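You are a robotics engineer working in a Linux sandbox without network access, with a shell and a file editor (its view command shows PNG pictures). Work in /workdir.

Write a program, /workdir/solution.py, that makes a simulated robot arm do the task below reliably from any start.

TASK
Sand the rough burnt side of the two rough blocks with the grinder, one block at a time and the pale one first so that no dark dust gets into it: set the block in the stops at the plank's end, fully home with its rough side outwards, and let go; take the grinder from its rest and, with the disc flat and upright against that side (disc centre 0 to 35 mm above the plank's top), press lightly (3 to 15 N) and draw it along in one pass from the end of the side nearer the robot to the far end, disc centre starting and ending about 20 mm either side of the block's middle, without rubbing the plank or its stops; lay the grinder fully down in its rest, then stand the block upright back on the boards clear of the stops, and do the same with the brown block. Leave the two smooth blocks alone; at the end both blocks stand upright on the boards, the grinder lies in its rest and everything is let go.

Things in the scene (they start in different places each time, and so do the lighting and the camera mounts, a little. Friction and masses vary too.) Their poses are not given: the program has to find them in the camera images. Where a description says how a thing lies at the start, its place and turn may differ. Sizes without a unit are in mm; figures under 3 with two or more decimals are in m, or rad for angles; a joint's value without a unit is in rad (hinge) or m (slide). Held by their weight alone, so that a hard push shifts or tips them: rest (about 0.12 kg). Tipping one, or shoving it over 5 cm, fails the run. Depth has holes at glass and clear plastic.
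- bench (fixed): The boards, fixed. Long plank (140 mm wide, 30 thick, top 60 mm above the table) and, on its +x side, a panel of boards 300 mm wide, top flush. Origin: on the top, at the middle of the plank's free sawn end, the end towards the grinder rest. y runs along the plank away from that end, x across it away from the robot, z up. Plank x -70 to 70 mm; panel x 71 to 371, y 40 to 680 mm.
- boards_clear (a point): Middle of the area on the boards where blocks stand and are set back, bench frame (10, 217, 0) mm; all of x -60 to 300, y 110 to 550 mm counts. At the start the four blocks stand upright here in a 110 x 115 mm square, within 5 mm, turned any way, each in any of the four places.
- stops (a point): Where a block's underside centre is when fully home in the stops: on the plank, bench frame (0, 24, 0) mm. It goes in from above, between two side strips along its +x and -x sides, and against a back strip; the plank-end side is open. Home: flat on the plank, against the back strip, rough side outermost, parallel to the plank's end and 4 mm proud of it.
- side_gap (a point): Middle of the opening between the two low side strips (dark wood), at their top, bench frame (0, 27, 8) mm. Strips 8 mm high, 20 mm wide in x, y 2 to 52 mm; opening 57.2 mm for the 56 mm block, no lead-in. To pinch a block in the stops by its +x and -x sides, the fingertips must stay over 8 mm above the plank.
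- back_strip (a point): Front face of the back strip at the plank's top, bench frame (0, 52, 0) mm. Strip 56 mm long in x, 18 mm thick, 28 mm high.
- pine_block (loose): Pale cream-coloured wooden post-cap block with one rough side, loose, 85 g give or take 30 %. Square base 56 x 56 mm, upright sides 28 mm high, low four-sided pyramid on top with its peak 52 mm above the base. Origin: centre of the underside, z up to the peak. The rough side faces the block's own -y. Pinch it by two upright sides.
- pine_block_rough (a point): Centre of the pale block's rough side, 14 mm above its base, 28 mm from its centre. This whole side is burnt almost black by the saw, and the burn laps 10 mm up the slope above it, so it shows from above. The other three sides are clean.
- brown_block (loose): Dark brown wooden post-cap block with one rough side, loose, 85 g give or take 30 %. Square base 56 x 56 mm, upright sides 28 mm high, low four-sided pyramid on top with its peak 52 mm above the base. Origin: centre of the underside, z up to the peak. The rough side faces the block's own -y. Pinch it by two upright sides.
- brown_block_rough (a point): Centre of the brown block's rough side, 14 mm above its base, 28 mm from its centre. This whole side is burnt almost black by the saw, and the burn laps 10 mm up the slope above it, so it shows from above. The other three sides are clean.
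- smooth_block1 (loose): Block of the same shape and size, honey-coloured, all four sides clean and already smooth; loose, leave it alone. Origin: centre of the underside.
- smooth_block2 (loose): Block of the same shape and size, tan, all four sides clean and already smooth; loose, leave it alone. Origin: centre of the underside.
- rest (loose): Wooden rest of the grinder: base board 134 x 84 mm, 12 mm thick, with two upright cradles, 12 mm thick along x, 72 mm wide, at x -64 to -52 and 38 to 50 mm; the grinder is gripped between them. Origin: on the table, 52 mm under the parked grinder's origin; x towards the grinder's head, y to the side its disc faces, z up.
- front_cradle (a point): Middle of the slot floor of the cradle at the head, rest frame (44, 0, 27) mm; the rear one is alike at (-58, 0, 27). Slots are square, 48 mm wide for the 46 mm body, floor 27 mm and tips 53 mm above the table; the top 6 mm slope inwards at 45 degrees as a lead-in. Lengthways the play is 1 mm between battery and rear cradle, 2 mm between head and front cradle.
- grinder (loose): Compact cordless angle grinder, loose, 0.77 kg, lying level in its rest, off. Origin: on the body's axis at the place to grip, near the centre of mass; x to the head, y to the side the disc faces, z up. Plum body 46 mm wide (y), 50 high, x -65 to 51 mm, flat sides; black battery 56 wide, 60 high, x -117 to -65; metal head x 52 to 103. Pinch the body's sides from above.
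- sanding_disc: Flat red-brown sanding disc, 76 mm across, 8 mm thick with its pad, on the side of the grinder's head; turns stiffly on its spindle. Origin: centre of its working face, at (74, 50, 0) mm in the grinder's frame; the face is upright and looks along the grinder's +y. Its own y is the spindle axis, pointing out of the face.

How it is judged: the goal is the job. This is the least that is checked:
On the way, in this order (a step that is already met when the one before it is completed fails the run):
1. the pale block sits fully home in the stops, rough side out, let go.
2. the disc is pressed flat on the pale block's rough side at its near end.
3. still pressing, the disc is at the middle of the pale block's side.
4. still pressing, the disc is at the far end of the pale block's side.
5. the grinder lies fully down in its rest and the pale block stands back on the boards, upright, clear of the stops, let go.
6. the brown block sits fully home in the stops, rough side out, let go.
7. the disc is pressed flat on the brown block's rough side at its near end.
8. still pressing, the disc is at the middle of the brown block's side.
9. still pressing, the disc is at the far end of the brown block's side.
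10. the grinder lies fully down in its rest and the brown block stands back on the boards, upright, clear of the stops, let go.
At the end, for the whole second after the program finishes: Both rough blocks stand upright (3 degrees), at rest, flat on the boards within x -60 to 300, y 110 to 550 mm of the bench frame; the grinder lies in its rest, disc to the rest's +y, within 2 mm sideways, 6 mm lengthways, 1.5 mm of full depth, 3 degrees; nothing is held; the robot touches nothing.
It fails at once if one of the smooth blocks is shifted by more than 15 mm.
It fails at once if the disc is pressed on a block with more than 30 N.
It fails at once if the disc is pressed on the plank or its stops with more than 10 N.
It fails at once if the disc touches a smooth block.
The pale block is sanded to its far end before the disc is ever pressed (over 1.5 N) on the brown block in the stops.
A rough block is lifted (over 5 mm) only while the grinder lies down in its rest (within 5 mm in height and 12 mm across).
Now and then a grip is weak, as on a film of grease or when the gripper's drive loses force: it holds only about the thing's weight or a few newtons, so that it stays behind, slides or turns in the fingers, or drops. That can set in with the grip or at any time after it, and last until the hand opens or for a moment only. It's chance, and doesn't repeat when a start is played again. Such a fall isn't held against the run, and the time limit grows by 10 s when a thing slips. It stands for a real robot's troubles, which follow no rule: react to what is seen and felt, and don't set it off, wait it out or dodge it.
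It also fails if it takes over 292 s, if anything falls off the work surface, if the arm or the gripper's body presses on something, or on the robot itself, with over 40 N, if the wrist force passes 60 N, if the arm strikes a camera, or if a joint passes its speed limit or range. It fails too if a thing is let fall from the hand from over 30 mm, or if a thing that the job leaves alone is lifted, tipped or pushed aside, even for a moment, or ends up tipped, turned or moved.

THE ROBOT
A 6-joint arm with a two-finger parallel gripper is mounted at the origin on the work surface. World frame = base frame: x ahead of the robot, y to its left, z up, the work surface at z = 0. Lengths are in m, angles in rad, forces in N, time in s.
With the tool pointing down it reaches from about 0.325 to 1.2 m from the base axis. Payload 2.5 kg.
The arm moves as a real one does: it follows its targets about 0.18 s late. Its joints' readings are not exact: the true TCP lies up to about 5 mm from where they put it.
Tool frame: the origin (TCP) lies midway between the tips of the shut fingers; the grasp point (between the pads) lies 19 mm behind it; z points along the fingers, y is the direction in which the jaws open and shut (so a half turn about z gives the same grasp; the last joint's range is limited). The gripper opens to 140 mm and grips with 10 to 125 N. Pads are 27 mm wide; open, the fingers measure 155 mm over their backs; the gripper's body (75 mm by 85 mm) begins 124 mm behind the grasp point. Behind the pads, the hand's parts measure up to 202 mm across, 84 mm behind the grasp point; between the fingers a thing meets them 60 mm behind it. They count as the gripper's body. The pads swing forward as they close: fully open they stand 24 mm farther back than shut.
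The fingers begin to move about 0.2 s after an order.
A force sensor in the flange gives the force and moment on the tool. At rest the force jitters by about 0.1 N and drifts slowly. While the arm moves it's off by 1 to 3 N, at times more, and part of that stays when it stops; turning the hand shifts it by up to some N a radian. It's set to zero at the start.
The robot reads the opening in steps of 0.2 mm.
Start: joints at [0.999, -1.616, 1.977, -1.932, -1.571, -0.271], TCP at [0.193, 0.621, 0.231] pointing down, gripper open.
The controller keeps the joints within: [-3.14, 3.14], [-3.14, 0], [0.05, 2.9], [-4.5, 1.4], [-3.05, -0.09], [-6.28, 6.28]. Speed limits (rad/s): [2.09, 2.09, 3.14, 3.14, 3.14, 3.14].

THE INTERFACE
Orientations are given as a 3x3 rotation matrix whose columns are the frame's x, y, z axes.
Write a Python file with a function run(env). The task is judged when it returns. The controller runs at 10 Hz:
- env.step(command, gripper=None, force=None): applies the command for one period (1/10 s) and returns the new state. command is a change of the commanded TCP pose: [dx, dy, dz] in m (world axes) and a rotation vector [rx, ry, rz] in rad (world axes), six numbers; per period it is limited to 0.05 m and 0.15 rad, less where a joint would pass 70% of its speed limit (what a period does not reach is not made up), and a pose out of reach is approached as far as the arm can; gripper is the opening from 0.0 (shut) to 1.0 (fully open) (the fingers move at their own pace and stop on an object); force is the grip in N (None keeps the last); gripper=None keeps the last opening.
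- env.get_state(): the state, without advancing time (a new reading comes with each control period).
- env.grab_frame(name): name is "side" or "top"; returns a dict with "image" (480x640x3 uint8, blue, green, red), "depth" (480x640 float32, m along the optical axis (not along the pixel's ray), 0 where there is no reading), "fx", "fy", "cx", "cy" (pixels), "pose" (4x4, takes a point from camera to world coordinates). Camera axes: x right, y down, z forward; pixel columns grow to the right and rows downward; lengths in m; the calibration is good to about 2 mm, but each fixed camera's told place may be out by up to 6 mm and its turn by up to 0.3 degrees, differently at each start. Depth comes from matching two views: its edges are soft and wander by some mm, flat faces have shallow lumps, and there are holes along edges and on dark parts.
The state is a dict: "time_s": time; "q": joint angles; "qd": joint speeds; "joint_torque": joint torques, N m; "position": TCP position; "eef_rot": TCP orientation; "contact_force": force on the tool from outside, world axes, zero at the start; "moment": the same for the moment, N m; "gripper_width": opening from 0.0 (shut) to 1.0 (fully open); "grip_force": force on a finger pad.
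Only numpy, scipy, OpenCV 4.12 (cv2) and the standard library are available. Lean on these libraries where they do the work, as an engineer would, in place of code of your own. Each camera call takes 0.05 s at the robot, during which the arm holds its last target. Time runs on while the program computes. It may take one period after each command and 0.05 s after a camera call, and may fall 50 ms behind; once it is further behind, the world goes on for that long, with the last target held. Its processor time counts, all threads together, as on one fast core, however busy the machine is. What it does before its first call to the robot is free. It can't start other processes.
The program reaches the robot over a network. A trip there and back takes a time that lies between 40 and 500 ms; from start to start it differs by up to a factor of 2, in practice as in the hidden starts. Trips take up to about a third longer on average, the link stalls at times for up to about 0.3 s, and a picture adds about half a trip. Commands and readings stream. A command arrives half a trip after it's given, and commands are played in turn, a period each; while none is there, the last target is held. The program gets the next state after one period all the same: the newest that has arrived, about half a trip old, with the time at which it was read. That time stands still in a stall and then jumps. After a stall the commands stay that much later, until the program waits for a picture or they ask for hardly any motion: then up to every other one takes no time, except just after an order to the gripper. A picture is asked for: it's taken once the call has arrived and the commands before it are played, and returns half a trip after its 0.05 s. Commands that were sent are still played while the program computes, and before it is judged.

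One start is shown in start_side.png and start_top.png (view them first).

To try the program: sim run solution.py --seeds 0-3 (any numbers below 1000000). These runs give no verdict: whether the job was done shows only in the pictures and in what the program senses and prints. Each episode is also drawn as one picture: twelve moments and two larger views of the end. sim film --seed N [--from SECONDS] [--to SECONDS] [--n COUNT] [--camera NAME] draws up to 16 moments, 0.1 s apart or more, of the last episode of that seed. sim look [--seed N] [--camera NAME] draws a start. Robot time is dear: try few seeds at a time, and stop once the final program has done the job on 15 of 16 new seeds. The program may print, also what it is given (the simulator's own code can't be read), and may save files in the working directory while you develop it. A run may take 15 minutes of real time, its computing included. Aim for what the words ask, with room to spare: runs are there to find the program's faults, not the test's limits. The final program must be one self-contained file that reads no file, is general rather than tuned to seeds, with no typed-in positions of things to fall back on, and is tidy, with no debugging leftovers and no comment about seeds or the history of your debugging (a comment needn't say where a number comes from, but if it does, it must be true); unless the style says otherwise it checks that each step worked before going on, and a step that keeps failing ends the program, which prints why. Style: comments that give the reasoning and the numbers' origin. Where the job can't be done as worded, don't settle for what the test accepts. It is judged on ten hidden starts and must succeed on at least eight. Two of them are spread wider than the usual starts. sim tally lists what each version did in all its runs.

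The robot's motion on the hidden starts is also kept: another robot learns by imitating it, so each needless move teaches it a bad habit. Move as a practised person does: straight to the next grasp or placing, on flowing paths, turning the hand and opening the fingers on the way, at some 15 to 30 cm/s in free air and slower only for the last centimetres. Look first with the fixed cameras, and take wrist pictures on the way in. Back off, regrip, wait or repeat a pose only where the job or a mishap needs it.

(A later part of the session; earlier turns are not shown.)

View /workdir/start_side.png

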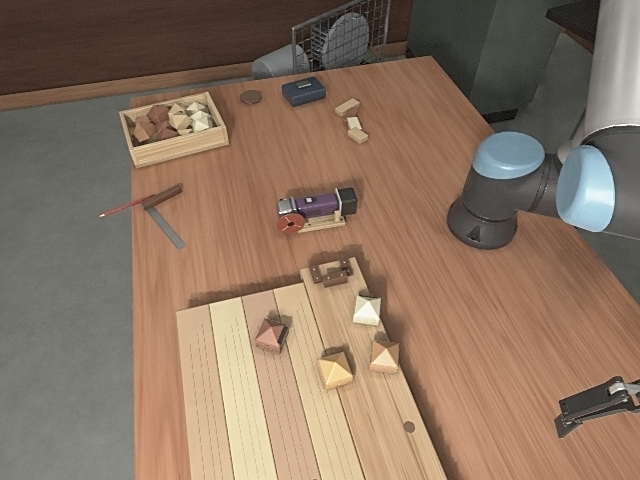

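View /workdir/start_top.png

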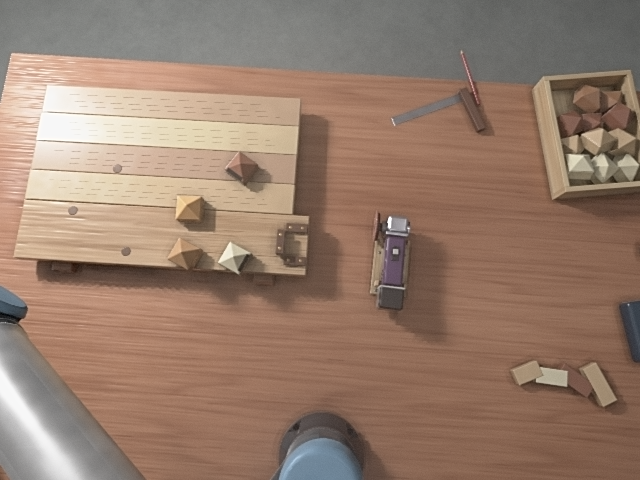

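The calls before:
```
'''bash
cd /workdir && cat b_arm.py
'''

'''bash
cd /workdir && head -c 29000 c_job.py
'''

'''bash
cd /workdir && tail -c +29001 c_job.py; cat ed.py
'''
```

```text


# -------------------------------------------------------------------------------------------- arm

PERIOD = 0.1
STROKE = 140 * MM
SQUEEZE = 14 * MM           # the fingers aim only this far inside a thing, not to chase and fling it if it slips
SENSOR_HEIGHT = 0.355       # above the TCP; measured as moment over force in sideways pushes
WRIST_HEIGHT = 0.47         # of the wrist's joints above the TCP, roughly
HAND_AXES = np.diag([1.0, -1.0, -1.0])      # the 'hand' frame is the tool frame with z up; y is the jaw axis


def rounded_path(points, rounding):
    """Evenly spaced points along a polyline whose corners are cut by Bezier curves."""
    pieces, u = [points[0][None]], np.linspace(0, 1, 20)[:, None]
    for i, corner in enumerate(points[1:-1], 1):
        ends = []
        for j in (i - 1, i + 1):
            leg = points[j] - corner
            most = 0.95 if j in (0, len(points) - 1) else 0.5
            # Clearance is lost mainly on the upright leg, so the level one is cut more.
            cut = rounding * (1.6 if np.linalg.norm(leg[:2]) > abs(leg[2]) else 1)
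            ends.append(corner + leg * min(most, cut / (np.linalg.norm(leg) + 1e-9)))
        pieces.append((1 - u) ** 2 * ends[0] + 2 * u * (1 - u) * corner + u ** 2 * ends[1])
    path = np.vstack(pieces + [points[-1][None]])
    s = np.r_[0, np.cumsum(np.linalg.norm(np.diff(path, axis=0), axis=1) + 1e-7)]
    even = np.linspace(0, s[-1], max(20, int(s[-1] / MM)))
    return even, np.column_stack([np.interp(even, s, c) for c in path.T])


class Arm:
    """Motion, touch and the gripper. Poses are of the hand frame, in the arm's own coordinates."""

    def __init__(self, env):
        self.env = env
        self.state = env.get_state()
        self.target = self.measured
        self.order = {}
        self.held_width = None      # nominal width of the thing held, if any
        self.grip_force = 0
        self.disturbed = False      # the grip has faltered since this was last cleared
        self.tare()

    @property
    def measured(self):
        T = pose(self.state["position"])
        T[:3, :3] = self.state["eef_rot"] @ HAND_AXES
        return T

    @property
    def width(self):
        return self.state["gripper_width"] * STROKE

    @property
    def weak(self):
        return self.state["grip_force"] < 0.85 * self.grip_force

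    @property
    def wrench(self):
        """Force and moment since the last tare."""
        return np.r_[self.state["contact_force"], self.state["moment"]] - self.zero

    @property
    def lag(self):
        """How far the hand stands short of its target, leaving out the sag under its load."""
        return self.target[:3, 3] + self.sag - self.state["position"]

    def tare(self, at_rest=True):
        """Zero the wrench, whose offset wanders by several N on every long move, and note the sag."""
        self.zero = np.r_[self.state["contact_force"], self.state["moment"]]
        if at_rest:
            slid, turned = offset(self.target, self.measured)
            if np.linalg.norm(slid) > 4 or np.linalg.norm(turned) > 1:      # a command was cut short
                self.target = self.measured
            self.sag = self.state["position"] - self.target[:3, 3]

    def push(self, direction):
        """Force that the hand exerts in a level direction, from the moment, which is far less noisy."""
        return -np.cross(UP, self.wrench[3:]) @ direction / SENSOR_HEIGHT

    def step(self, T=None):
        T = self.target if T is None else T
        command = np.r_[T[:3, 3] - self.target[:3, 3], turn_of(T @ inv(self.target))]
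        width = self.width
        self.state = self.env.step(command, **self.order)
        self.target, self.order = T, {}
        if self.held_width:
            # A slip too brief to show in the pad force still leaves a jump of 0.6 mm or more in the opening.
            self.disturbed |= self.weak or abs(self.width - width) > 0.5 * MM
            if self.width < self.held_width - SQUEEZE + 2.5 * MM:
                self.held_width = None
                raise Mishap("it has left the fingers")

    def hold(self, periods):
        for _ in range(periods):
            self.step()

    def wait_for(self, condition, periods=15):
        for _ in range(periods):
            if condition():
                return True
            self.step()
        return condition()

    def settle(self, delay=0.45):
        """Wait until the readings are from after the arm has come to rest."""
        until = self.state["time_s"] + delay
        self.wait_for(lambda: self.state["time_s"] > until and abs(self.state["qd"]).max() < 0.012)

    def steady_wrench(self):
        self.settle()
        first = self.wrench
        self.step()
        return (first + self.wrench) / 2

    def move(self, goal, via=(), speed=0.28, rounding=20 * MM, ease=0, straight=(0, 0), unless=lambda: False):
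        """One flowing move. The last `ease` metres are slow; the hand turns on the way, except over the
        `straight` lengths at either end. Returns False if `unless()` cut it short."""
        start = self.target
        s, p = rounded_path([start[:3, 3], *via, goal[:3, 3]], rounding)
        turn = turn_of(goal @ inv(start))
        first, last = min(straight[0], 0.4 * s[-1]), s[-1] - min(straight[1], 0.4 * s[-1])
        u = np.clip((s - first) / (last - first), 0, 1)
        turned = u * u * (3 - 2 * u)
        curvature = np.linalg.norm(np.gradient(np.gradient(p, s, axis=0), s, axis=0), axis=1)
        v = np.minimum(speed, np.sqrt(1.0 / (curvature + 1e-6)))                    # 1 m/s^2 in the bends
        # The controller cuts commands short at 70 % of a joint's speed. 1.3 rad/s leaves the last joint
        # room for the base's swing, and a hand that leans must not whirl the wrist about.
        rate = np.gradient(turned, s)
        v = np.minimum(v, 1.3 / (np.linalg.norm(turn) * rate + 1e-9))
        lean = np.linalg.norm(np.cross(turn, start[:3, 2] + goal[:3, 2])) / 2
        v = np.minimum(v, 0.36 / (1 + WRIST_HEIGHT * lean * rate))
        v = np.where(s > s[-1] - ease, np.minimum(v, 0.045), v)
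        v[[0, -1]] = 0
        v = np.sqrt((v ** 2 + 2 * 0.7 * abs(s[:, None] - s)).min(1))                # 0.7 m/s^2 along the path
        t = np.r_[0, np.cumsum(2 * s[1] / (v[1:] + v[:-1]))]
        for tick in np.linspace(0, t[-1], int(np.ceil(t[-1] / PERIOD)) + 1)[1:]:
            T = pose(turn=turn * np.interp(tick, t, turned)) @ start
            T[:3, 3] = [np.interp(tick, t, c) for c in p.T]
            self.step(T)
            if unless():
                return False
        return True

    def feel(self, goal, lead, touching, wait=True, keep=0.6 * MM):
        """Creep straight to the goal's position, at most `lead` ahead of the reported position, until
        `touching()`; then take back all but `keep` of the lead. Returns whether it touched."""
        way = goal[:3, 3] - self.target[:3, 3]
        left, way = np.linalg.norm(way), unit(way + 1e-12)
        stuck_until = self.state["time_s"] + 1.5
        while not touching():
            if left < 1e-6 and (not wait or self.lag @ way < 0.2 * MM):
                return False
            advance = np.clip(lead - self.lag @ way, 0, min(left, lead / 3))
            if advance > 0.03 * MM:
                stuck_until = self.state["time_s"] + 1.0
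            elif self.state["time_s"] > stuck_until:
                return left > 1e-6
            self.step(pose(way * advance) @ self.target)
            left -= advance
        self.step(pose(-way * np.clip(self.lag @ way - keep, 0, lead)) @ self.target)
        return True

    def open(self, width):
        """Goes out with the next step, so the fingers move on the way."""
        self.order, self.held_width = {"gripper": width / STROKE}, None

    def close_on(self, width, force):
        """The pads swing forward as they close and would hammer the thing onto its support, so they
        arrive with little force."""
        self.grip_force = force
        for newtons, periods in ((12, 2), (force, 3)):
            self.order = {"gripper": (width - SQUEEZE) / STROKE, "force": newtons}
            self.hold(periods)

    def confirm_grip(self, width):
        self.wait_for(lambda: not self.weak and self.width < width + 3 * MM, 5)
        if not -7 * MM < self.width - width < 4 * MM:
            raise Mishap("the fingers did not close on it")
        if self.weak:
            raise Mishap("the grip is weak")
        self.held_width, self.disturbed = width, False

    def handier(self, H, then_turn=0.0):
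        """Of the two half-turn twins of a grasp, the one that needs less turning and leaves the last
        joint room for turning by `then_turn` afterwards."""
        def cost(twin):
            turn = yaw_of(twin @ inv(self.target))
            swing = np.arctan2(twin[1, 3], twin[0, 3]) - np.arctan2(self.target[1, 3], self.target[0, 3])
            joint = self.state["q"][5] + swing - turn
            farthest = max(abs(joint), abs(joint - then_turn))
            return abs(turn) + 0.1 * farthest + 10 * (farthest > 5.2)

        return min((H, H @ spin(np.pi)), key=cost)
```

```text


# -------------------------------------------------------------------------------------------- job

OPENING = 82 * MM           # about as much room to a block (13 mm) as to its nearest possible neighbour
TRAVEL_HEIGHT = 138 * MM    # empty fingers clear the blocks' peaks (112 mm) in the bends too
BLOCK_WIDTH, BLOCK_FORCE = 56 * MM, 25      # light, so that the block slides before a bump gets hard
BLOCK_GRASP = shift(z=12) @ spin(np.pi / 2)  # at this opening the tips are 14.5 mm up: strips 8, side 28
GRINDER_WIDTH, GRINDER_FORCE = 46 * MM, 100
GRINDER_GRASP = shift(z=-19)                # the grasp point on the body's axis
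LIFT = 42                   # mm; takes the battery (22 mm up) over the cradles' tips (53 mm)
DISC_HEIGHT = 23            # of 0 to 35 mm; keeps the body above the cradles if the rest is close by
PRESS = 8.5                 # N, of 3 to 15
TRIES = 7


def hand_points(opening):
    """Corner points of the pads, the linkage and the gripper's body, in the hand frame."""
    half = opening / MM / 2
    rows = [(13.5, y, z) for y in (half, half + 7.5) for z in (5, 20, 35)]
    rows += [(16, half + 22, 55), (18, half + 31, 80), (18, half + 31, 110), (40, 43, 143), (40, 0, 143)]
    return np.array([(a * x, b * y, z) for x, y, z in rows for a in (-1, 0, 1) for b in (-1, 1)]) * MM


class Job:
    def __init__(self, env):
        self.env, self.arm = env, Arm(env)
        self.first = {name: View(env.grab_frame(name)) for name in ("top", "side")}
        views = list(self.first.values())
        self.bench = find_bench(views)
        self.blocks = find_blocks(views, self.bench)
        self.grinder = find_parked_grinder(views)
        self.rest = self.grinder @ inv(PARKED)
        self.bias = np.eye(4)       # takes the arm's coordinates to the cameras'
        self.grip = np.eye(4)       # the held thing in the hand frame
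        self.seat_hand = None       # where the hand let go of the block that is now home
        self.park_hand = None       # where it let go of the grinder
        self.parked = True
        self.sanded = False
        self.pushed = False         # the last try at seating was only a push home

    # ---- frames and looking

    def hand_at(self, T):
        """The arm pose that puts the hand at T."""
        return inv(self.bias) @ T

    def holding_at(self, T):
        """The arm pose that puts the held thing at T."""
        return pose(-self.arm.sag) @ self.hand_at(T @ inv(self.grip))

    @property
    def hand(self):
        """Where the hand is once it has reached its target."""
        return self.bias @ pose(self.arm.sag) @ self.arm.target

    @property
    def held(self):
        return self.hand @ self.grip

    def note_grip(self, seen, centred=False):
        """Take the held thing's pose from a picture. The fingers centre it, so if it sits squarely any
        offset along the jaw axis is the error between cameras and arm."""
        if centred:
            jaws = unit(self.hand[:3, 1] * (1, 1, 0))
            self.bias = pose(jaws * ((seen - self.hand)[:3, 3] @ jaws)) @ self.bias
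        self.grip = inv(self.hand) @ seen

    def look(self, camera="side", wait=3):
        """A picture once the arm has caught up, and a tare while it stands. The side camera is the one
        to work with: the wrist hides the hand from the top camera."""
        self.arm.hold(wait)
        frame = self.env.grab_frame(camera)
        self.arm.settle(0.1)
        self.arm.tare()
        return View(frame, self.first[camera])

    def let_go(self):
        """Open the fingers and take a picture meanwhile."""
        self.arm.open(OPENING)
        view = self.look(wait=2)
        if not self.arm.wait_for(lambda: self.arm.width > OPENING - 12 * MM):
            raise GiveUp("the fingers do not open")
        return view

    def surroundings(self, *but):
        things = {name: (BLOCK, T) for name, T in self.blocks.items()}
        things.update(bench=(BENCH, self.bench), rest=(REST, self.rest), grinder=(GRINDER, self.grinder))
        return [thing for name, thing in things.items() if name not in but]

    def room(self, points, but):
        """Each point's distance from the table and from all known things but one."""
        return np.min([points[:, 2]] + [shape.distance(T, points) for shape, T in self.surroundings(but)], 0)

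    def best_grasp(self, options, but):
        """Of (penalty, hand pose, opening, ...) the one with the least penalty plus lack of room."""
        def cost(option):
            penalty, H, opening = option[:3]
            lack = max(0, 7 - self.room(apply(H, hand_points(opening)), but).min() / MM)
            cramped = max(0, 0.36 - np.linalg.norm(apply(H, UP * WRIST_HEIGHT)[:2]))    # wrist near the base
            return penalty + 3 * lack + 300 * cramped

        return min(options, key=cost)

    def reach(self, H, opening=OPENING):
        """Bring the empty hand up, over and down along its fingers to H."""
        arm, start = self.arm, self.arm.target
        arm.open(opening)
        if np.linalg.norm((H - start)[:3, 3]) < 9 * MM and np.linalg.norm(turn_of(H @ inv(start))) < 6 * DEG:
            arm.move(H)     # a new grip on the spot
            arm.wait_for(lambda: arm.width > opening - 4 * MM)
        else:
            height = max(TRAVEL_HEIGHT, H[2, 3] + 45 * MM)
            out, into = (T[:3, 3] + T[:3, 2] * (height - T[2, 3]) / T[2, 2] for T in (start, H))
            via = [out, into] if start[2, 3] < height else [into + UP * 20 * MM]
            clear = [max(0, height - 15 * MM - T[2, 3]) for T in (start, H)]
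            arm.move(H, via, rounding=25 * MM, ease=14 * MM, straight=clear)
        arm.hold(1)

    def withdraw(self):
        T = self.arm.target
        self.arm.move(T @ pose(UP * max(TRAVEL_HEIGHT - T[2, 3], 10 * MM)))

    # ---- blocks

    def take_block(self, H, opening=OPENING):
        self.reach(H, opening)
        self.arm.close_on(BLOCK_WIDTH, BLOCK_FORCE)
        self.arm.confirm_grip(BLOCK_WIDTH)
        self.arm.sag = np.zeros(3)      # a block's weight bends the arm by only 0.1 mm

    def take_standing_block(self, name, goal_yaw=None):
        """Pinch a block that stands about upright. Returns whether it is by the sides that suit the stops."""
        T = self.blocks[name]
        options = [(12 * quarter + up + abs(along) / 3 + 3 * (opening < OPENING),
                    T @ spin(quarter * np.pi / 2) @ shift(0, along, up) @ BLOCK_GRASP, opening, quarter)
                   for quarter, up, along, opening in product((0, 1), (0, 4), (0, -9, 9), (OPENING, 70 * MM))]
        _, H, opening, quarter = self.best_grasp(options, name)
        H = self.arm.handier(H, 0 if goal_yaw is None else yaw_of(spin(goal_yaw) @ inv(T)))
        self.take_block(self.hand_at(H), opening)
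        self.grip = inv(H) @ T
        return quarter == 0

    def carry_block(self, name, T):
        """Carry the held block to T, no higher than the back strip or a block on the way requires."""
        start, goal = self.held, self.holding_at(T)
        line = np.linspace(start[:2, 3], T[:2, 3], 30)
        nearest = min(np.linalg.norm(line - B[:2, 3], axis=1).min() for n, B in self.blocks.items() if n != name)
        height = BENCH_TOP + (68 if nearest < 92 * MM else 50) * MM + (goal - T)[2, 3]
        here = self.arm.target
        height = max(height, here[2, 3], goal[2, 3])
        # Out of the stops, lean the lift away from the back strip, or the bend would scrape it.
        away = -4 * MM * self.bench[:3, 1] * (np.linalg.norm(offset(self.bench @ HOME, start)[0]) < 5)
        self.arm.move(goal, [above(here, height) + away, above(goal, height)], ease=8 * MM,
                      straight=(0.6 * (height - here[2, 3]), 0.8 * (height - goal[2, 3])))

    def free_spot(self, name):
        """The nearest place where the whole block is inside the set-back area and the open fingers
        (49 mm) miss the neighbours' corners (40 mm)."""
        spots = apply(self.bench, np.array(list(product(range(-30, 261, 5), range(145, 511, 5), [0]))) * MM)
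        for other, T in self.blocks.items():
            if other != name:
                spots = spots[np.linalg.norm(spots - T[:3, 3], axis=1) > 100 * MM]
        return spots[np.linalg.norm(spots - self.held[:3, 3], axis=1).argmin()]

    def set_block_down(self, name, T, doubt=0):
        """Carry the held block to T, feel for the boards and let go. `doubt`: mm its height may be out."""
        arm = self.arm
        self.carry_block(name, shift(z=doubt + 12) @ T)
        self.blocks[name] = T
        doubt += 8 * arm.disturbed      # it may have slid down in the fingers
        arm.move(self.holding_at(shift(z=doubt + 2.5) @ T), speed=0.04)
        arm.tare(at_rest=False)
        arm.feel(self.holding_at(shift(z=-doubt - 3) @ T), 1.3 * MM, lambda: arm.wrench[2] > 3)
        return self.let_go()

    def see_standing(self, T, view, span=8):
        """The block's pose if it stands flat on the boards near T, else None."""
        shape = SEATED_BLOCK if np.linalg.norm(offset(self.bench @ HOME, T)[0]) < 3 else BLOCK
        T = search(shape, [levelled(T, BENCH_TOP)], [view], span)
        T, match = fit(shape, T, [view], FLAT)
        tilted = fit(shape, T, [view], LOOSE, (2, 1.5, 1.5))[0]
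        print("   standing", "%.2f" % match, *np.round(offset(T, tilted), 1))  # DBG
        return T if match > 0.27 and tilt_of(tilted) < 6.5 * DEG else None      # with one edge on a strip it tilts 8

    def stand_on_boards(self, name, doubt=0):
        spot = pose(self.free_spot(name), UP * yaw_of(self.held))
        T = self.see_standing(spot, self.set_block_down(name, spot, doubt))
        if T is None:
            raise Mishap("the block does not stand where it was set")
        self.blocks[name] = T

    def stand_up(self, name):
        """Roll a toppled block towards upright by at most a quarter turn, the hand leaning half of that
        each way. From a pyramid face (139 degrees) it goes onto its side first."""
        T, options = self.blocks[name], []
        jaws = min(T[:3, 0], T[:3, 1], key=lambda axis: abs(axis[2]))
        jaws = jaws * np.sign(np.cross(T[:3, 2], UP) @ jaws)
        roll = tilt_of(T) if tilt_of(T) < 105 * DEG else tilt_of(T) - 90 * DEG
        H = pose(apply(T, (0, 0, 17 * MM)))
        H[:3, 0] = unit(np.cross(jaws, UP))
        H[:3, 1], H[:3, 2] = jaws, np.cross(H[:3, 0], jaws)
        for share, depth, opening in product((0.5, 0.35, 0.65), (3, -2), (OPENING, 70 * MM)):
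            options.append((20 * abs(share - 0.5) + (depth < 0) + 3 * (opening < OPENING),
                            H @ spin(-share * roll, Y) @ shift(z=-depth), opening))
        _, H, opening = self.best_grasp(options, name)
        H = self.arm.handier(H)
        self.take_block(self.hand_at(H), opening)
        self.grip = inv(H) @ T
        rolled = spin(roll, jaws) @ pose(turn=turn_of(T))
        top = max([*rolled[:3, :3].T, *-rolled[:3, :2].T], key=lambda axis: axis[2])
        rolled = pose(turn=Rotation.align_vectors([UP], [top])[0].as_rotvec()) @ rolled
        # Find the spot and heading at which the leaning hand has room.
        options = []
        for heading, step in product((0, 45, -45, 90, -90), ((0, 0), (60, 0), (120, 0), (120, 60))):
            S = spin(heading * DEG) @ rolled
            S[:3, 3] = self.free_spot(name) + self.bench[:3, :2] @ step * MM
            S[2, 3] -= apply(S, BLOCK.corners)[:, 2].min() - BENCH_TOP
            crowded = min(np.linalg.norm(S[:2, 3] - B[:2, 3]) for n, B in self.blocks.items() if n != name) < 0.1
            options.append((abs(heading) / 20 + sum(step) / 40 + 50 * crowded, S @ inv(self.grip), OPENING, S))
        S = self.best_grasp(options, name)[3]
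        self.set_block_down(name, S, doubt=6)
        self.find_block_again(name, self.survey())

    def seat_block(self, name):
        arm, home = self.arm, self.bench @ HOME
        (x, y, z), turned = offset(home, self.blocks[name])
        # A block that is between the strips already needs only a push; if one has not helped, start afresh.
        in_slot = abs(x) < 2 and abs(y) < 15 and abs(z) < 1 and np.linalg.norm(turned) < 3 and not self.pushed
        self.pushed, askew = in_slot, tilt_of(self.blocks[name]) > 0.5 * DEG
        if in_slot:
            self.blocks[name] = home @ shift(y=y)
        if not self.take_standing_block(name, yaw_of(home)):
            return self.stand_on_boards(name, doubt=4)
        if in_slot:
            arm.move(shift(z=1.2) @ arm.target)
            arm.settle()
            arm.tare()
            self.slide_home(3 - y, doubt=0)
        else:
            # Hover clear of the strips even if the cameras are 8 mm out or the block has slid down.
            self.carry_block(name, home @ shift(0, -10, 24))
            view = self.look(wait=4)
            # One picture cannot well tell lower from nearer. Unless the block has slipped, its height
            # and attitude are known from the grasp, which leaves x good to about 0.4 mm.
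            square = freedom(5, 5, 0.2, 0.2, 0.2, 0.3)
            seen, match = fit(BLOCK, search(BLOCK, [self.held], [view], 14), [view], square, depth_noise=20 * MM)
            loose = fit(BLOCK, seen, [view], freedom(10, 10, 10, 15, 0.2, 0.3), (4, 3, 2, 1.5, 1.5))[0]
            slid, turned = offset(seen, loose)
            print("   hover", "%.2f" % match, offset(self.held, seen)[0].round(2), slid.round(1), turned.round(1), arm.disturbed)  # DBG
            # On a block that has not slipped, the free fit is out by up to 3 mm and 5 degrees.
            if match < 0.27 or abs(slid[2]) > 6 or abs(turned[0]) > 8:
                print(f"{name} block: it has shifted in the fingers; setting it down for a new grip")
                self.note_grip(loose if match > 0.27 else shift(z=-5) @ self.held)
                return self.stand_on_boards(name, doubt=10)
            doubt = 3 * (arm.disturbed or askew or slid[2] < -3.5)
            if doubt:
                lower = levelled(seen @ shift(*slid), seen[2, 3] + min(0, slid[2] + 1) * MM)
                seen = fit(BLOCK, lower, [view], square, depth_noise=20 * MM)[0]
            self.note_grip(seen, centred=True)
            self.blocks[name] = home
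            self.lower_between_strips(home, doubt)
            self.slide_home(5 + doubt, doubt)
        hand = arm.target
        T = self.see_standing(home, self.let_go(), span=6)
        print("   home", None if T is None else np.round(offset(home, T), 1).ravel())  # DBG
        if T is None:
            raise Mishap("the block does not sit flat in the stops")
        self.blocks[name] = T
        if np.linalg.norm(offset(home, T)[0]) < 2.2:
            self.blocks[name], self.seat_hand = home, hand
        else:
            print(f"{name} block: it is not fully home yet")

    def lower_between_strips(self, home, doubt):
        """Lower the block into the opening, 2.5 mm short of the back strip."""
        arm = self.arm
        x, yaw, stride, last_side = 0.0, 0.0, 0.8, 0

        def at(y, z):
            return self.holding_at(home @ shift(x, y - doubt / 2, z) @ spin(yaw))

        def height():
            return (self.held[2, 3] - arm.lag[2] - BENCH_TOP) / MM

        arm.move(at(-2.5, 9.5 + 1.5 * doubt), [at(-3.5, 19)[:3, 3]], speed=0.06)
        for _ in range(8):
            if not arm.feel(at(-2.5, 5.3 - doubt / 2), 1.4 * MM, lambda: arm.wrench[2] > 3, wait=False, keep=0.9 * MM):
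                break
            pressed, level = arm.steady_wrench(), height()
            if pressed[2] < 3:
                continue
            # Where does it bear? Pressed less lifted cancels the sensor's drift.
            arm.step(at(-2.5, level + 0.7))
            force, moment = (pressed - arm.steady_wrench()).reshape(2, 3) @ home[:3, :3]
            lever = SENSOR_HEIGHT + BLOCK_GRASP[2, 3]
            contact = np.array([-moment[1] - lever * force[0], moment[0] - lever * force[1]]) / max(force[2], 1)
            print("   strip", x, "%.1f" % level, force.round(1), (contact / MM).round(0))  # DBG
            if level < 4 or (arm.disturbed and abs(contact[0]) < 12 * MM):
                return      # it has slid down in the fingers and is on the plank already
            # It sits on a strip. The play is 1.2 mm, so step off by less than that. A change of side
            # means that a corner catches: turn that in too.
            side, end = np.sign(contact)
            if side == -last_side:
                stride = max(stride / 2, 0.3)
                yaw += side * end * 0.35 * DEG
            x, last_side = x - side * stride, side
            arm.step(at(-2.5, level + 0.7))
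            arm.step()
        else:
            raise Mishap("the block does not go between the strips")
        if not doubt:
            arm.feel(at(-1.5, 1.5), (1.3 if arm.disturbed else 2.6) * MM, lambda: arm.wrench[2] > 5, wait=False)

    def slide_home(self, farthest, doubt):
        """Slide the block, just off the plank, against the back strip, then put it down."""
        arm, back = self.arm, self.bench[:3, 1]
        touched = arm.feel(pose(back * farthest * MM) @ arm.target, 1.1 * MM, lambda: arm.push(back) > 2)
        print("   back", touched, offset(self.bench @ HOME, self.held)[0].round(1), arm.wrench.round(1))  # DBG
        down = BENCH_TOP - self.held[2, 3] + (0.3 - doubt) * MM
        arm.feel(pose(UP * down) @ arm.target, 1.2 * MM, lambda: arm.wrench[2] > 4, wait=False)

    def put_back(self, name):
        if self.seat_hand is None:
            self.take_standing_block(name)
            self.stand_on_boards(name, doubt=4)
        else:
            H, self.seat_hand = self.arm.handier(self.seat_hand), None
            self.take_block(H)
            self.note_grip(self.blocks[name])
            self.stand_on_boards(name)

    # ---- grinder

    def see_held_grinder(self, view):
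        """Between the pads the grinder can only slide and pitch, which one picture measures well."""
        arm, held = self.arm, self.held
        sigma = freedom(15, 0.3, 15, 0.2, 15, 0.3)
        T, match = fit(GRINDER, held, [view], sigma, (4, 3, 2, 1.5, 1.5))
        if match < 0.29 or arm.disturbed:       # a true fit matches 0.3 to 0.45, a false one under 0.2
            pitched = [held @ shift(z=-15) @ spin(a * DEG, Y) for a in range(-60, 61, 4)]
            S = search(GRINDER, pitched, [view], 26, (held[:3, 0], held[:3, 2]))
            T, match = max((T, match), fit(GRINDER, S, [view], sigma), key=lambda f: f[1])
        print("   held grinder", "%.2f" % match, *np.round(offset(held, T), 1))  # DBG
        if match < 0.2:
            arm.feel(shift(z=-60) @ arm.target, 1.5 * MM, lambda: arm.wrench[2] > 3)    # so that it does not fall
            raise Mishap("cannot make out how the grinder hangs")
        return T

    def slip_of(self, seen):
        """How far the grinder has moved in the fingers: mm or degrees, about alike at its ends.
        Height reads about 1 mm less surely than the others."""
        slid, turned = offset(self.held, seen)
        return max(abs(slid[0]), abs(slid[2]) - 1, abs(turned[1]))

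    def check_grinder(self, allowed):
        """Look at the held grinder, and take its new place if it has slipped by more than `allowed`."""
        seen = self.see_held_grinder(self.look())
        slip, self.arm.disturbed = self.slip_of(seen), False
        if slip > allowed:
            self.note_grip(seen)
            self.park_hand = None
        return slip

    def find_rest(self, views, span, turns):
        """Find the rest if it may have been knocked. A doubtful fit or a tiny shift changes nothing.
        Returns whether it was seen standing at all."""
        shape = REST
        for other, T in self.surroundings("rest", "grinder"):
            shape = shape.hidden_by(other, inv(self.rest) @ T)
        T, match = fit(shape, search(shape, [self.rest @ spin(a * DEG) for a in turns], views, span), views, FLAT)
        slid, turned = offset(self.rest, T)
        print("   rest", "%.2f" % match, slid.round(1), turned.round(1))  # DBG
        if match > 0.28 and (abs(slid[0]) > 2 or abs(slid[1]) > 3.5 or abs(turned[2]) > 2):
            self.rest = T
        return match > 0.18

    def lies_in_rest(self, views):
        """Only in its rest does the grinder lie level at this height: caught on a cradle it would be 20 mm
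        higher or 13 degrees out of level, on the table 20 mm lower and rolled by 8 degrees."""
        T, match = fit(GRINDER, search(GRINDER, [self.rest @ PARKED], views, 6), views, FLAT)
        slid, turned = offset(T, fit(GRINDER, T, views, LOOSE)[0])
        print("   parked", "%.2f" % match, *np.round(offset(self.rest @ PARKED, T), 1), slid.round(1), turned.round(1))  # DBG
        self.parked = match > 0.24 and abs(slid[2]) < 6 and abs(turned[:2]).max() < 4.5
        if self.parked:
            self.grinder, self.rest = T, levelled(T, 0)
        return self.parked

    def grip_grinder(self, H, opening=OPENING):
        self.reach(H, opening)
        self.parked = False
        self.arm.close_on(GRINDER_WIDTH, GRINDER_FORCE)
        view = self.look(wait=0)
        self.arm.confirm_grip(GRINDER_WIDTH)
        return view

    def take_from_rest(self):
        """Lift the grinder out of its rest. Returns whether it hangs as it was gripped."""
        arm = self.arm
        H = arm.handier(self.hand_at(self.grinder @ GRINDER_GRASP) if self.park_hand is None else self.park_hand)
        view = self.grip_grinder(H)
        # Closing has centred the grinder, and its rest with it.
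        level = freedom(5, 5, 0.2, 0.2, 0.2, 0.5)
        T = fit(GRINDER, search(GRINDER, [self.grinder], [view], 14), [view], level)[0]
        print("   gripped", *np.round(offset(self.grinder, T), 1))  # DBG
        self.note_grip(T, centred=True)
        self.grinder, self.rest, self.park_hand = T, levelled(T, 0), H
        arm.move(shift(z=LIFT) @ H, speed=0.15)
        # Make sure that it has come along before a sideways move could drag the rest.
        view = self.look()
        seen = self.see_held_grinder(view)
        if self.slip_of(seen) > 4 or arm.disturbed:
            self.note_grip(seen)
            self.park_hand, arm.disturbed = None, False
            return False
        # Its height is known from the grasp, so this clearer view gives the better sideways place.
        T = fit(GRINDER, self.held, [view], level)[0]
        self.rest = pose((T - self.held)[:3, 3] * (1, 1, 0)) @ self.rest
        self.note_grip(T, centred=True)
        self.note_grip(self.see_held_grinder(view))     # later pictures are compared with this one
        return True

    def take_from_table(self):
        """Pick the grinder up from wherever it has fallen."""
        arm, T = self.arm, self.grinder
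        options = [(up / 3 + abs(along) / 4 + 3 * (opening < OPENING), T @ shift(along, 0, up) @ GRINDER_GRASP, opening)
                   for up, along, opening in product((0, 6, 12, 18), (0, -12, 12, -24), (OPENING, 64 * MM))]
        _, H, opening = self.best_grasp(options, "grinder")
        # Closing shifts the grinder by the error in its place: make sure that is away from the plank.
        H = arm.handier(self.hand_at(H @ shift(y=-2.5)))
        view = self.grip_grinder(H, opening)
        T = fit(GRINDER, T @ shift(y=offset(T, self.hand)[0][1]), [view], freedom(5, 0.3, 5, 0.5, 3, 0.5))[0]
        self.note_grip(T)
        # Its disc may lie against the plank, or under it or the block: draw it out before lifting.
        corners = apply(T, GRINDER.corners)
        lift = max(75 * MM - corners[:, 2].min(), 25 * MM)

        def lack_of_room(out):
            swept = np.vstack([corners + out + UP * z for z in np.linspace(9 * MM, lift, 8)])
            return max(0, 8 * MM - self.room(swept, "grinder").min()) + 0.05 * np.linalg.norm(out)

        out = min((-self.bench[:3, 1] * d * MM for d in (0, 6, 12, 20, 30)), key=lack_of_room)
        via = [H[:3, 3] + out + UP * 2 * MM] if out.any() else []
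        arm.move(pose(out + UP * lift) @ H, via, speed=0.08, rounding=4 * MM)
        self.grinder = T
        self.check_grinder(0)

    def sand(self, name):
        """One pass along the block's side. Returns whether it was made."""
        arm, inwards = self.arm, self.bench[:3, 1]

        def at(x, gap):
            """The disc's centre `x` mm from the block's middle, its face `gap` mm off the rough side."""
            return self.holding_at(self.bench @ HOME @ shift(x, -28 - gap, DISC_HEIGHT) @ inv(DISC))

        # Square the grinder up 30 mm out, where neither its battery nor its disc can reach the plank.
        arm.move(at(-20, 7), [above(at(-20, 30), arm.target[2, 3])], ease=8 * MM, straight=(0, 25 * MM))
        if self.check_grinder(4) > 4 or arm.weak:
            return False
        arm.move(at(-20, 3.5))      # the side has always been within 3 mm of where it was expected
        touched = arm.feel(at(-20, -5), 1.0 * MM, lambda: arm.push(inwards) > 2 or arm.disturbed)
        gap = (at(-20, 0) - arm.target)[:3, 3] @ inwards / MM
        print("   contact gap %.1f" % gap)  # DBG

        # Integral force control. The loop gain is 0.13 to 0.22 a period; under 4 periods' delay the limit is 0.35.
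        def press_at(x):
            nonlocal gap
            stamp = arm.state["time_s"]
            arm.step(at(x, gap))
            if arm.state["time_s"] > stamp:
                gap += 0.016 * (arm.push(inwards) - PRESS)
            return arm.push(inwards)

        good = 0
        for _ in range(20 * touched):
            good = good + 1 if abs(press_at(-20) - PRESS) < 3.5 else 0
            if good == 3 or arm.disturbed:
                break
        # 40 mm in 1.8 s, and 0.5 s more for the arm to arrive.
        u = np.linspace(0, 1, 19)[1:]
        forces = [arm.push(inwards)]
        for x in np.r_[-20 + 40 * u * u * (3 - 2 * u), [20] * 5]:
            if good < 3 or arm.disturbed or not 3.5 < forces[-1] < 14.5:
                arm.move(pose(-inwards * 10 * MM) @ arm.target)
                self.check_grinder(1.5)
                return False
            forces.append(press_at(x))
        print(f"{name} block: pass made with {min(forces):.1f} to {max(forces):.1f} N")
        return True

    def over_rest(self, height, nudge=0.0):
        """The arm pose that holds the grinder `height` mm over its place. As long as it has not moved in
        the fingers, the pose it was taken from is more exact than any picture. The lengthways play is
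        2 mm at the head and 1 mm at the battery: when going by sight, aim for its middle."""
        if self.park_hand is None:
            H = self.holding_at(self.rest @ PARKED @ shift(-0.5))
        else:
            H = pose(-self.arm.sag) @ self.park_hand
        return pose(self.rest[:3, 0] * nudge * MM) @ shift(z=height) @ H

    def is_down(self):
        """Whether the grinder has slid down to where it lay last, so that the fingers need only let go."""
        slid, turned = offset(self.grinder, self.held)
        return np.linalg.norm(slid) < 9 and np.linalg.norm(turned) < 5

    def back_to_rest(self):
        """Carry the grinder to just over its rest, backing straight off if it is at the plank. If the
        grip falters on the way, see how it hangs before it can sweep into the cradles."""
        arm = self.arm
        for _ in range(TRIES):
            if self.is_down():
                raise Mishap("the grinder has stayed behind")
            here, goal = arm.target, self.over_rest(LIFT)
            at_plank = offset(self.bench, self.held)[0][1] > -75
            # A grinder that hangs askew needs its lowest corner raised over the cradles first.
            body = GRINDER.corners[GRINDER.corners[:, 1] < 40 * MM]
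            sunk = max(0, 60 * MM - apply(self.held, body)[:, 2].min())
            height = max(here[2, 3] + sunk, goal[2, 3])
            via = [above(here, height) - self.bench[:3, 1] * 25 * MM * at_plank]
            via += [above(goal, height)] * int(height > goal[2, 3] + 5 * MM)
            firm = not arm.weak
            if arm.move(goal, via, ease=4 * MM, straight=(np.linalg.norm(via[0] - here[:3, 3]), 0),
                        unless=lambda: firm and arm.disturbed):
                return
            self.check_grinder(1.5)
        raise GiveUp("the grip on the grinder keeps faltering")

    def lay_grinder(self, just_sanded):
        arm, nudge = self.arm, 0.0
        self.back_to_rest()
        for attempt in range(TRIES):
            unfelt = attempt == 0 and not arm.disturbed
            slip = self.check_grinder(1.5)
            if just_sanded and unfelt and slip > 4:
                self.sanded = False         # it may have been out of place during the pass
            if self.is_down():
                break
            doubt = 2.5 * (slip > 0.9)
            if self.park_hand is None:
                doubt = 5
                arm.move(self.over_rest(LIFT, nudge), speed=0.1)
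                if sl
```

```text
ip > 6 and attempt < 2:
                    continue                # a big correction is checked by another picture
                arm.settle()
                arm.tare()
            # The battery meets the cradles' tips 31 mm up and the collar 27 mm up: feel through there.
            arm.move(self.over_rest(32.5 + doubt / 2, nudge))
            if not arm.feel(self.over_rest(24, nudge), 2.4 * MM, lambda: arm.wrench[2] > 5, wait=False):
                if not arm.disturbed:
                    arm.move(self.over_rest(2.5 + doubt, nudge), speed=0.07)
                arm.feel(self.over_rest(-5, nudge), 1.3 * MM, lambda: arm.wrench[2] > 3.5)
                break
            force, moment = arm.steady_wrench().reshape(2, 3) @ self.rest[:3, :3]
            print("   cradle", force.round(1), moment.round(2), nudge)  # DBG
            arm.move(self.over_rest(LIFT, nudge))
            if not arm.disturbed:
                nudge += 1.2 * np.sign(-moment[1] - SENSOR_HEIGHT * force[0])      # towards the end that caught
                if attempt >= 2:
                    self.find_rest([self.look()], 12, (-4, 0, 4))
                    self.park_hand = None
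        else:
            raise GiveUp("the grinder does not go into its rest")
        print("   laid", (arm.target - self.over_rest(0))[2, 3].round(4), arm.wrench.round(1))  # DBG
        if not self.lies_in_rest([self.let_go()]):
            raise Mishap("the grinder does not lie in its rest")

    def use_grinder(self, name):
        """Take the grinder, make the pass if the grip is sound, and lay the grinder down."""
        just_sanded = False
        if not self.parked:
            self.take_from_table()
        else:
            self.sanded = just_sanded = self.take_from_rest() and self.sand(name)
            if not self.sanded:
                print(f"{name} block: no pass made with this grip; laying the grinder down for a new one")
        self.lay_grinder(just_sanded)

    # ---- after a mishap

    def survey(self):
        """Swing the empty hand 45 degrees aside, where the arm hides nothing from either camera, and look."""
        arm, here = self.arm, self.arm.target
        bearing = min(np.arctan2(here[1, 3], here[0, 3]), np.arctan2(self.bench[1, 3], self.bench[0, 3])) - 45 * DEG
        goal = pose((0.5 * np.cos(bearing), 0.5 * np.sin(bearing), 0.22), UP * yaw_of(here))
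        out = here[:3, 3] + here[:3, 2] * max(0.17 - here[2, 3], 0.02)
        arm.move(goal, [out], rounding=35 * MM, straight=(0.08, 0))
        return [self.look("top"), self.look("side", wait=0)]

    def strange_points(self, views, but, centre, radius):
        """Points near `centre` that belong to no known thing but the named one."""
        p = np.vstack([view.cloud()[0] for view in views])
        p = p[(np.linalg.norm(p[:, :2] - centre[:2], axis=1) < radius) & (p[:, 2] > 12 * MM) & (p[:, 2] < 0.19)]
        p = p[np.linalg.norm(p[:, :2], axis=1) > np.where(p[:, 2] > 0.07, 0.29, 0.15)]    # the robot's shoulder and base
        return p[self.room(p, but) > 7 * MM]

    def recover_block(self, name):
        """Mostly the block has just stayed where it was, and one look from here shows that."""
        T = self.see_standing(self.blocks[name], self.let_go(), span=10)
        if T is None or tilt_of(self.blocks[name]) > 30 * DEG:
            self.find_block_again(name, self.survey())
        else:
            self.blocks[name] = T

    def find_block_again(self, name, views):
        site = self.bench[:3, 3]
        for other, T in self.blocks.items():        # in its fall it may have nudged them
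            if other != name:
                moved, match = fit(BLOCK, search(BLOCK, [T], views, 12), views, FLAT)
                self.blocks[other] = moved if match > 0.3 else T
        p = self.strange_points(views, name, (site + self.blocks[name][:3, 3]) / 2, 0.35)
        # A block rests on its base, on a side, or on a face of its pyramid.
        lying = [spin(a * DEG) @ spin(tip * DEG, X) for tip in (0, 90, 139.4) for a in range(0, 360 if tip else 90, 30)]
        best, best_match = None, 0.2
        for patch in clusters(p, thinnest=6)[:3]:
            centre = p[patch].mean(0) - 10 * MM * UP
            T, match = match_cloud(BLOCK, [pose(centre) @ R @ shift(z=-20) for R in lying], p[patch], views)
            print("   stray", len(patch), "%.2f" % match, offset(self.bench, T)[0].round(1), "tilt %.1f" % (tilt_of(T) / DEG))  # DBG
            if match > best_match and len(patch) > 200:
                best, best_match = T, match
        if best is None:
            raise GiveUp(f"the {name} block is nowhere to be seen")
        if tilt_of(best) < 3.5 * DEG:
            floor = min((0, BENCH_TOP), key=lambda z: abs(best[2, 3] - z))
            if abs(best[2, 3] - floor) < 4 * MM:
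                best = fit(BLOCK, levelled(best, floor), views, FLAT)[0]
        self.blocks[name] = face_the_burn(best, views)[0]

    def recover_grinder(self, name):
        self.park_hand = None
        if self.lies_in_rest([self.let_go()]):
            return
        views = self.survey()
        standing = self.find_rest(views, 40, range(-24, 25, 4))
        if not self.lies_in_rest(views):
            if not standing:
                raise GiveUp("the grinder has knocked its rest over or away")
            body = plum_points(views)
            centre = body.mean(0)
            axis = np.linalg.svd(body - centre, full_matrices=False)[2][0]
            lying = []
            for x, roll in product((axis, -axis), range(0, 360, 45)):
                T = pose(centre - 18 * MM * UP) @ spin(np.arctan2(x[1], x[0])) @ spin(-np.arcsin(x[2]), Y)
                lying.append(T @ spin(roll * DEG, X) @ shift(7))
            self.grinder, match = match_cloud(GRINDER, lying, self.strange_points(views, "grinder", centre, 0.13), views)
            print("   stray grinder", "%.2f" % match, *np.round(offset(self.rest, self.grinder), 1))  # DBG
            if match < 0.18:
                raise GiveUp("cannot make out how the grinder lies")
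            if tilt_of(self.grinder) > 60 * DEG:
                raise GiveUp("the grinder has rolled over and cannot be gripped by its sides")
        # It may have struck the block.
        home = self.bench @ HOME
        T = self.see_standing(home, views[0], span=4)
        if T is None or np.linalg.norm(offset(home, T)[0]) > 3:
            self.seat_hand = None
            self.find_block_again(name, views)

    # ---- the whole

    def is_set_back(self, name):
        T = self.blocks[name]
        x, y, z = offset(self.bench, T)[0]
        return -45 < x < 285 and 125 < y < 535 and abs(z) < 1 and tilt_of(T) < 0.5 * DEG

    def do_block(self, name):
        """Choose each step from how things stand, so that the work resumes rightly after any mishap."""
        self.sanded, tries = False, Counter()
        while not (self.sanded and self.parked and self.is_set_back(name)):
            if not self.parked or (self.seat_hand is not None and not self.sanded):
                step = self.use_grinder
            elif tilt_of(self.blocks[name]) > 30 * DEG:
                step = self.stand_up
            else:
                step = self.put_back if self.sanded else self.seat_block
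            doing = step.__name__.replace("_", " ")
            tries[doing] += 1
            if tries[doing] > TRIES:
                raise GiveUp(f"{name} block: '{doing}' keeps failing")
            print("  >", name, doing, "%.1f" % self.arm.state["time_s"])  # DBG
            try:
                step(name)
            except Mishap as mishap:
                print(f"{name} block, {doing}: {mishap}")
                if step == self.use_grinder:
                    self.recover_grinder(name)
                else:
                    self.recover_block(name)

    def run(self):
        for name in ("pale", "brown"):
            self.do_block(name)
        self.withdraw()
        self.arm.hold(3)


def run(env):
    try:
        Job(env).run()
        print("Both blocks are sanded and set back; the grinder lies in its rest.")
    except GiveUp as reason:
        print(f"Stopped: {reason}.")
def sub(s,a,b):
    assert s.count(a)==1,(a,s.count(a)); return s.replace(a,b)
def between(s,a,b,new):
    i=s.index(a); j=s.index(b,i); return s[:i]+new+s[j:]
```

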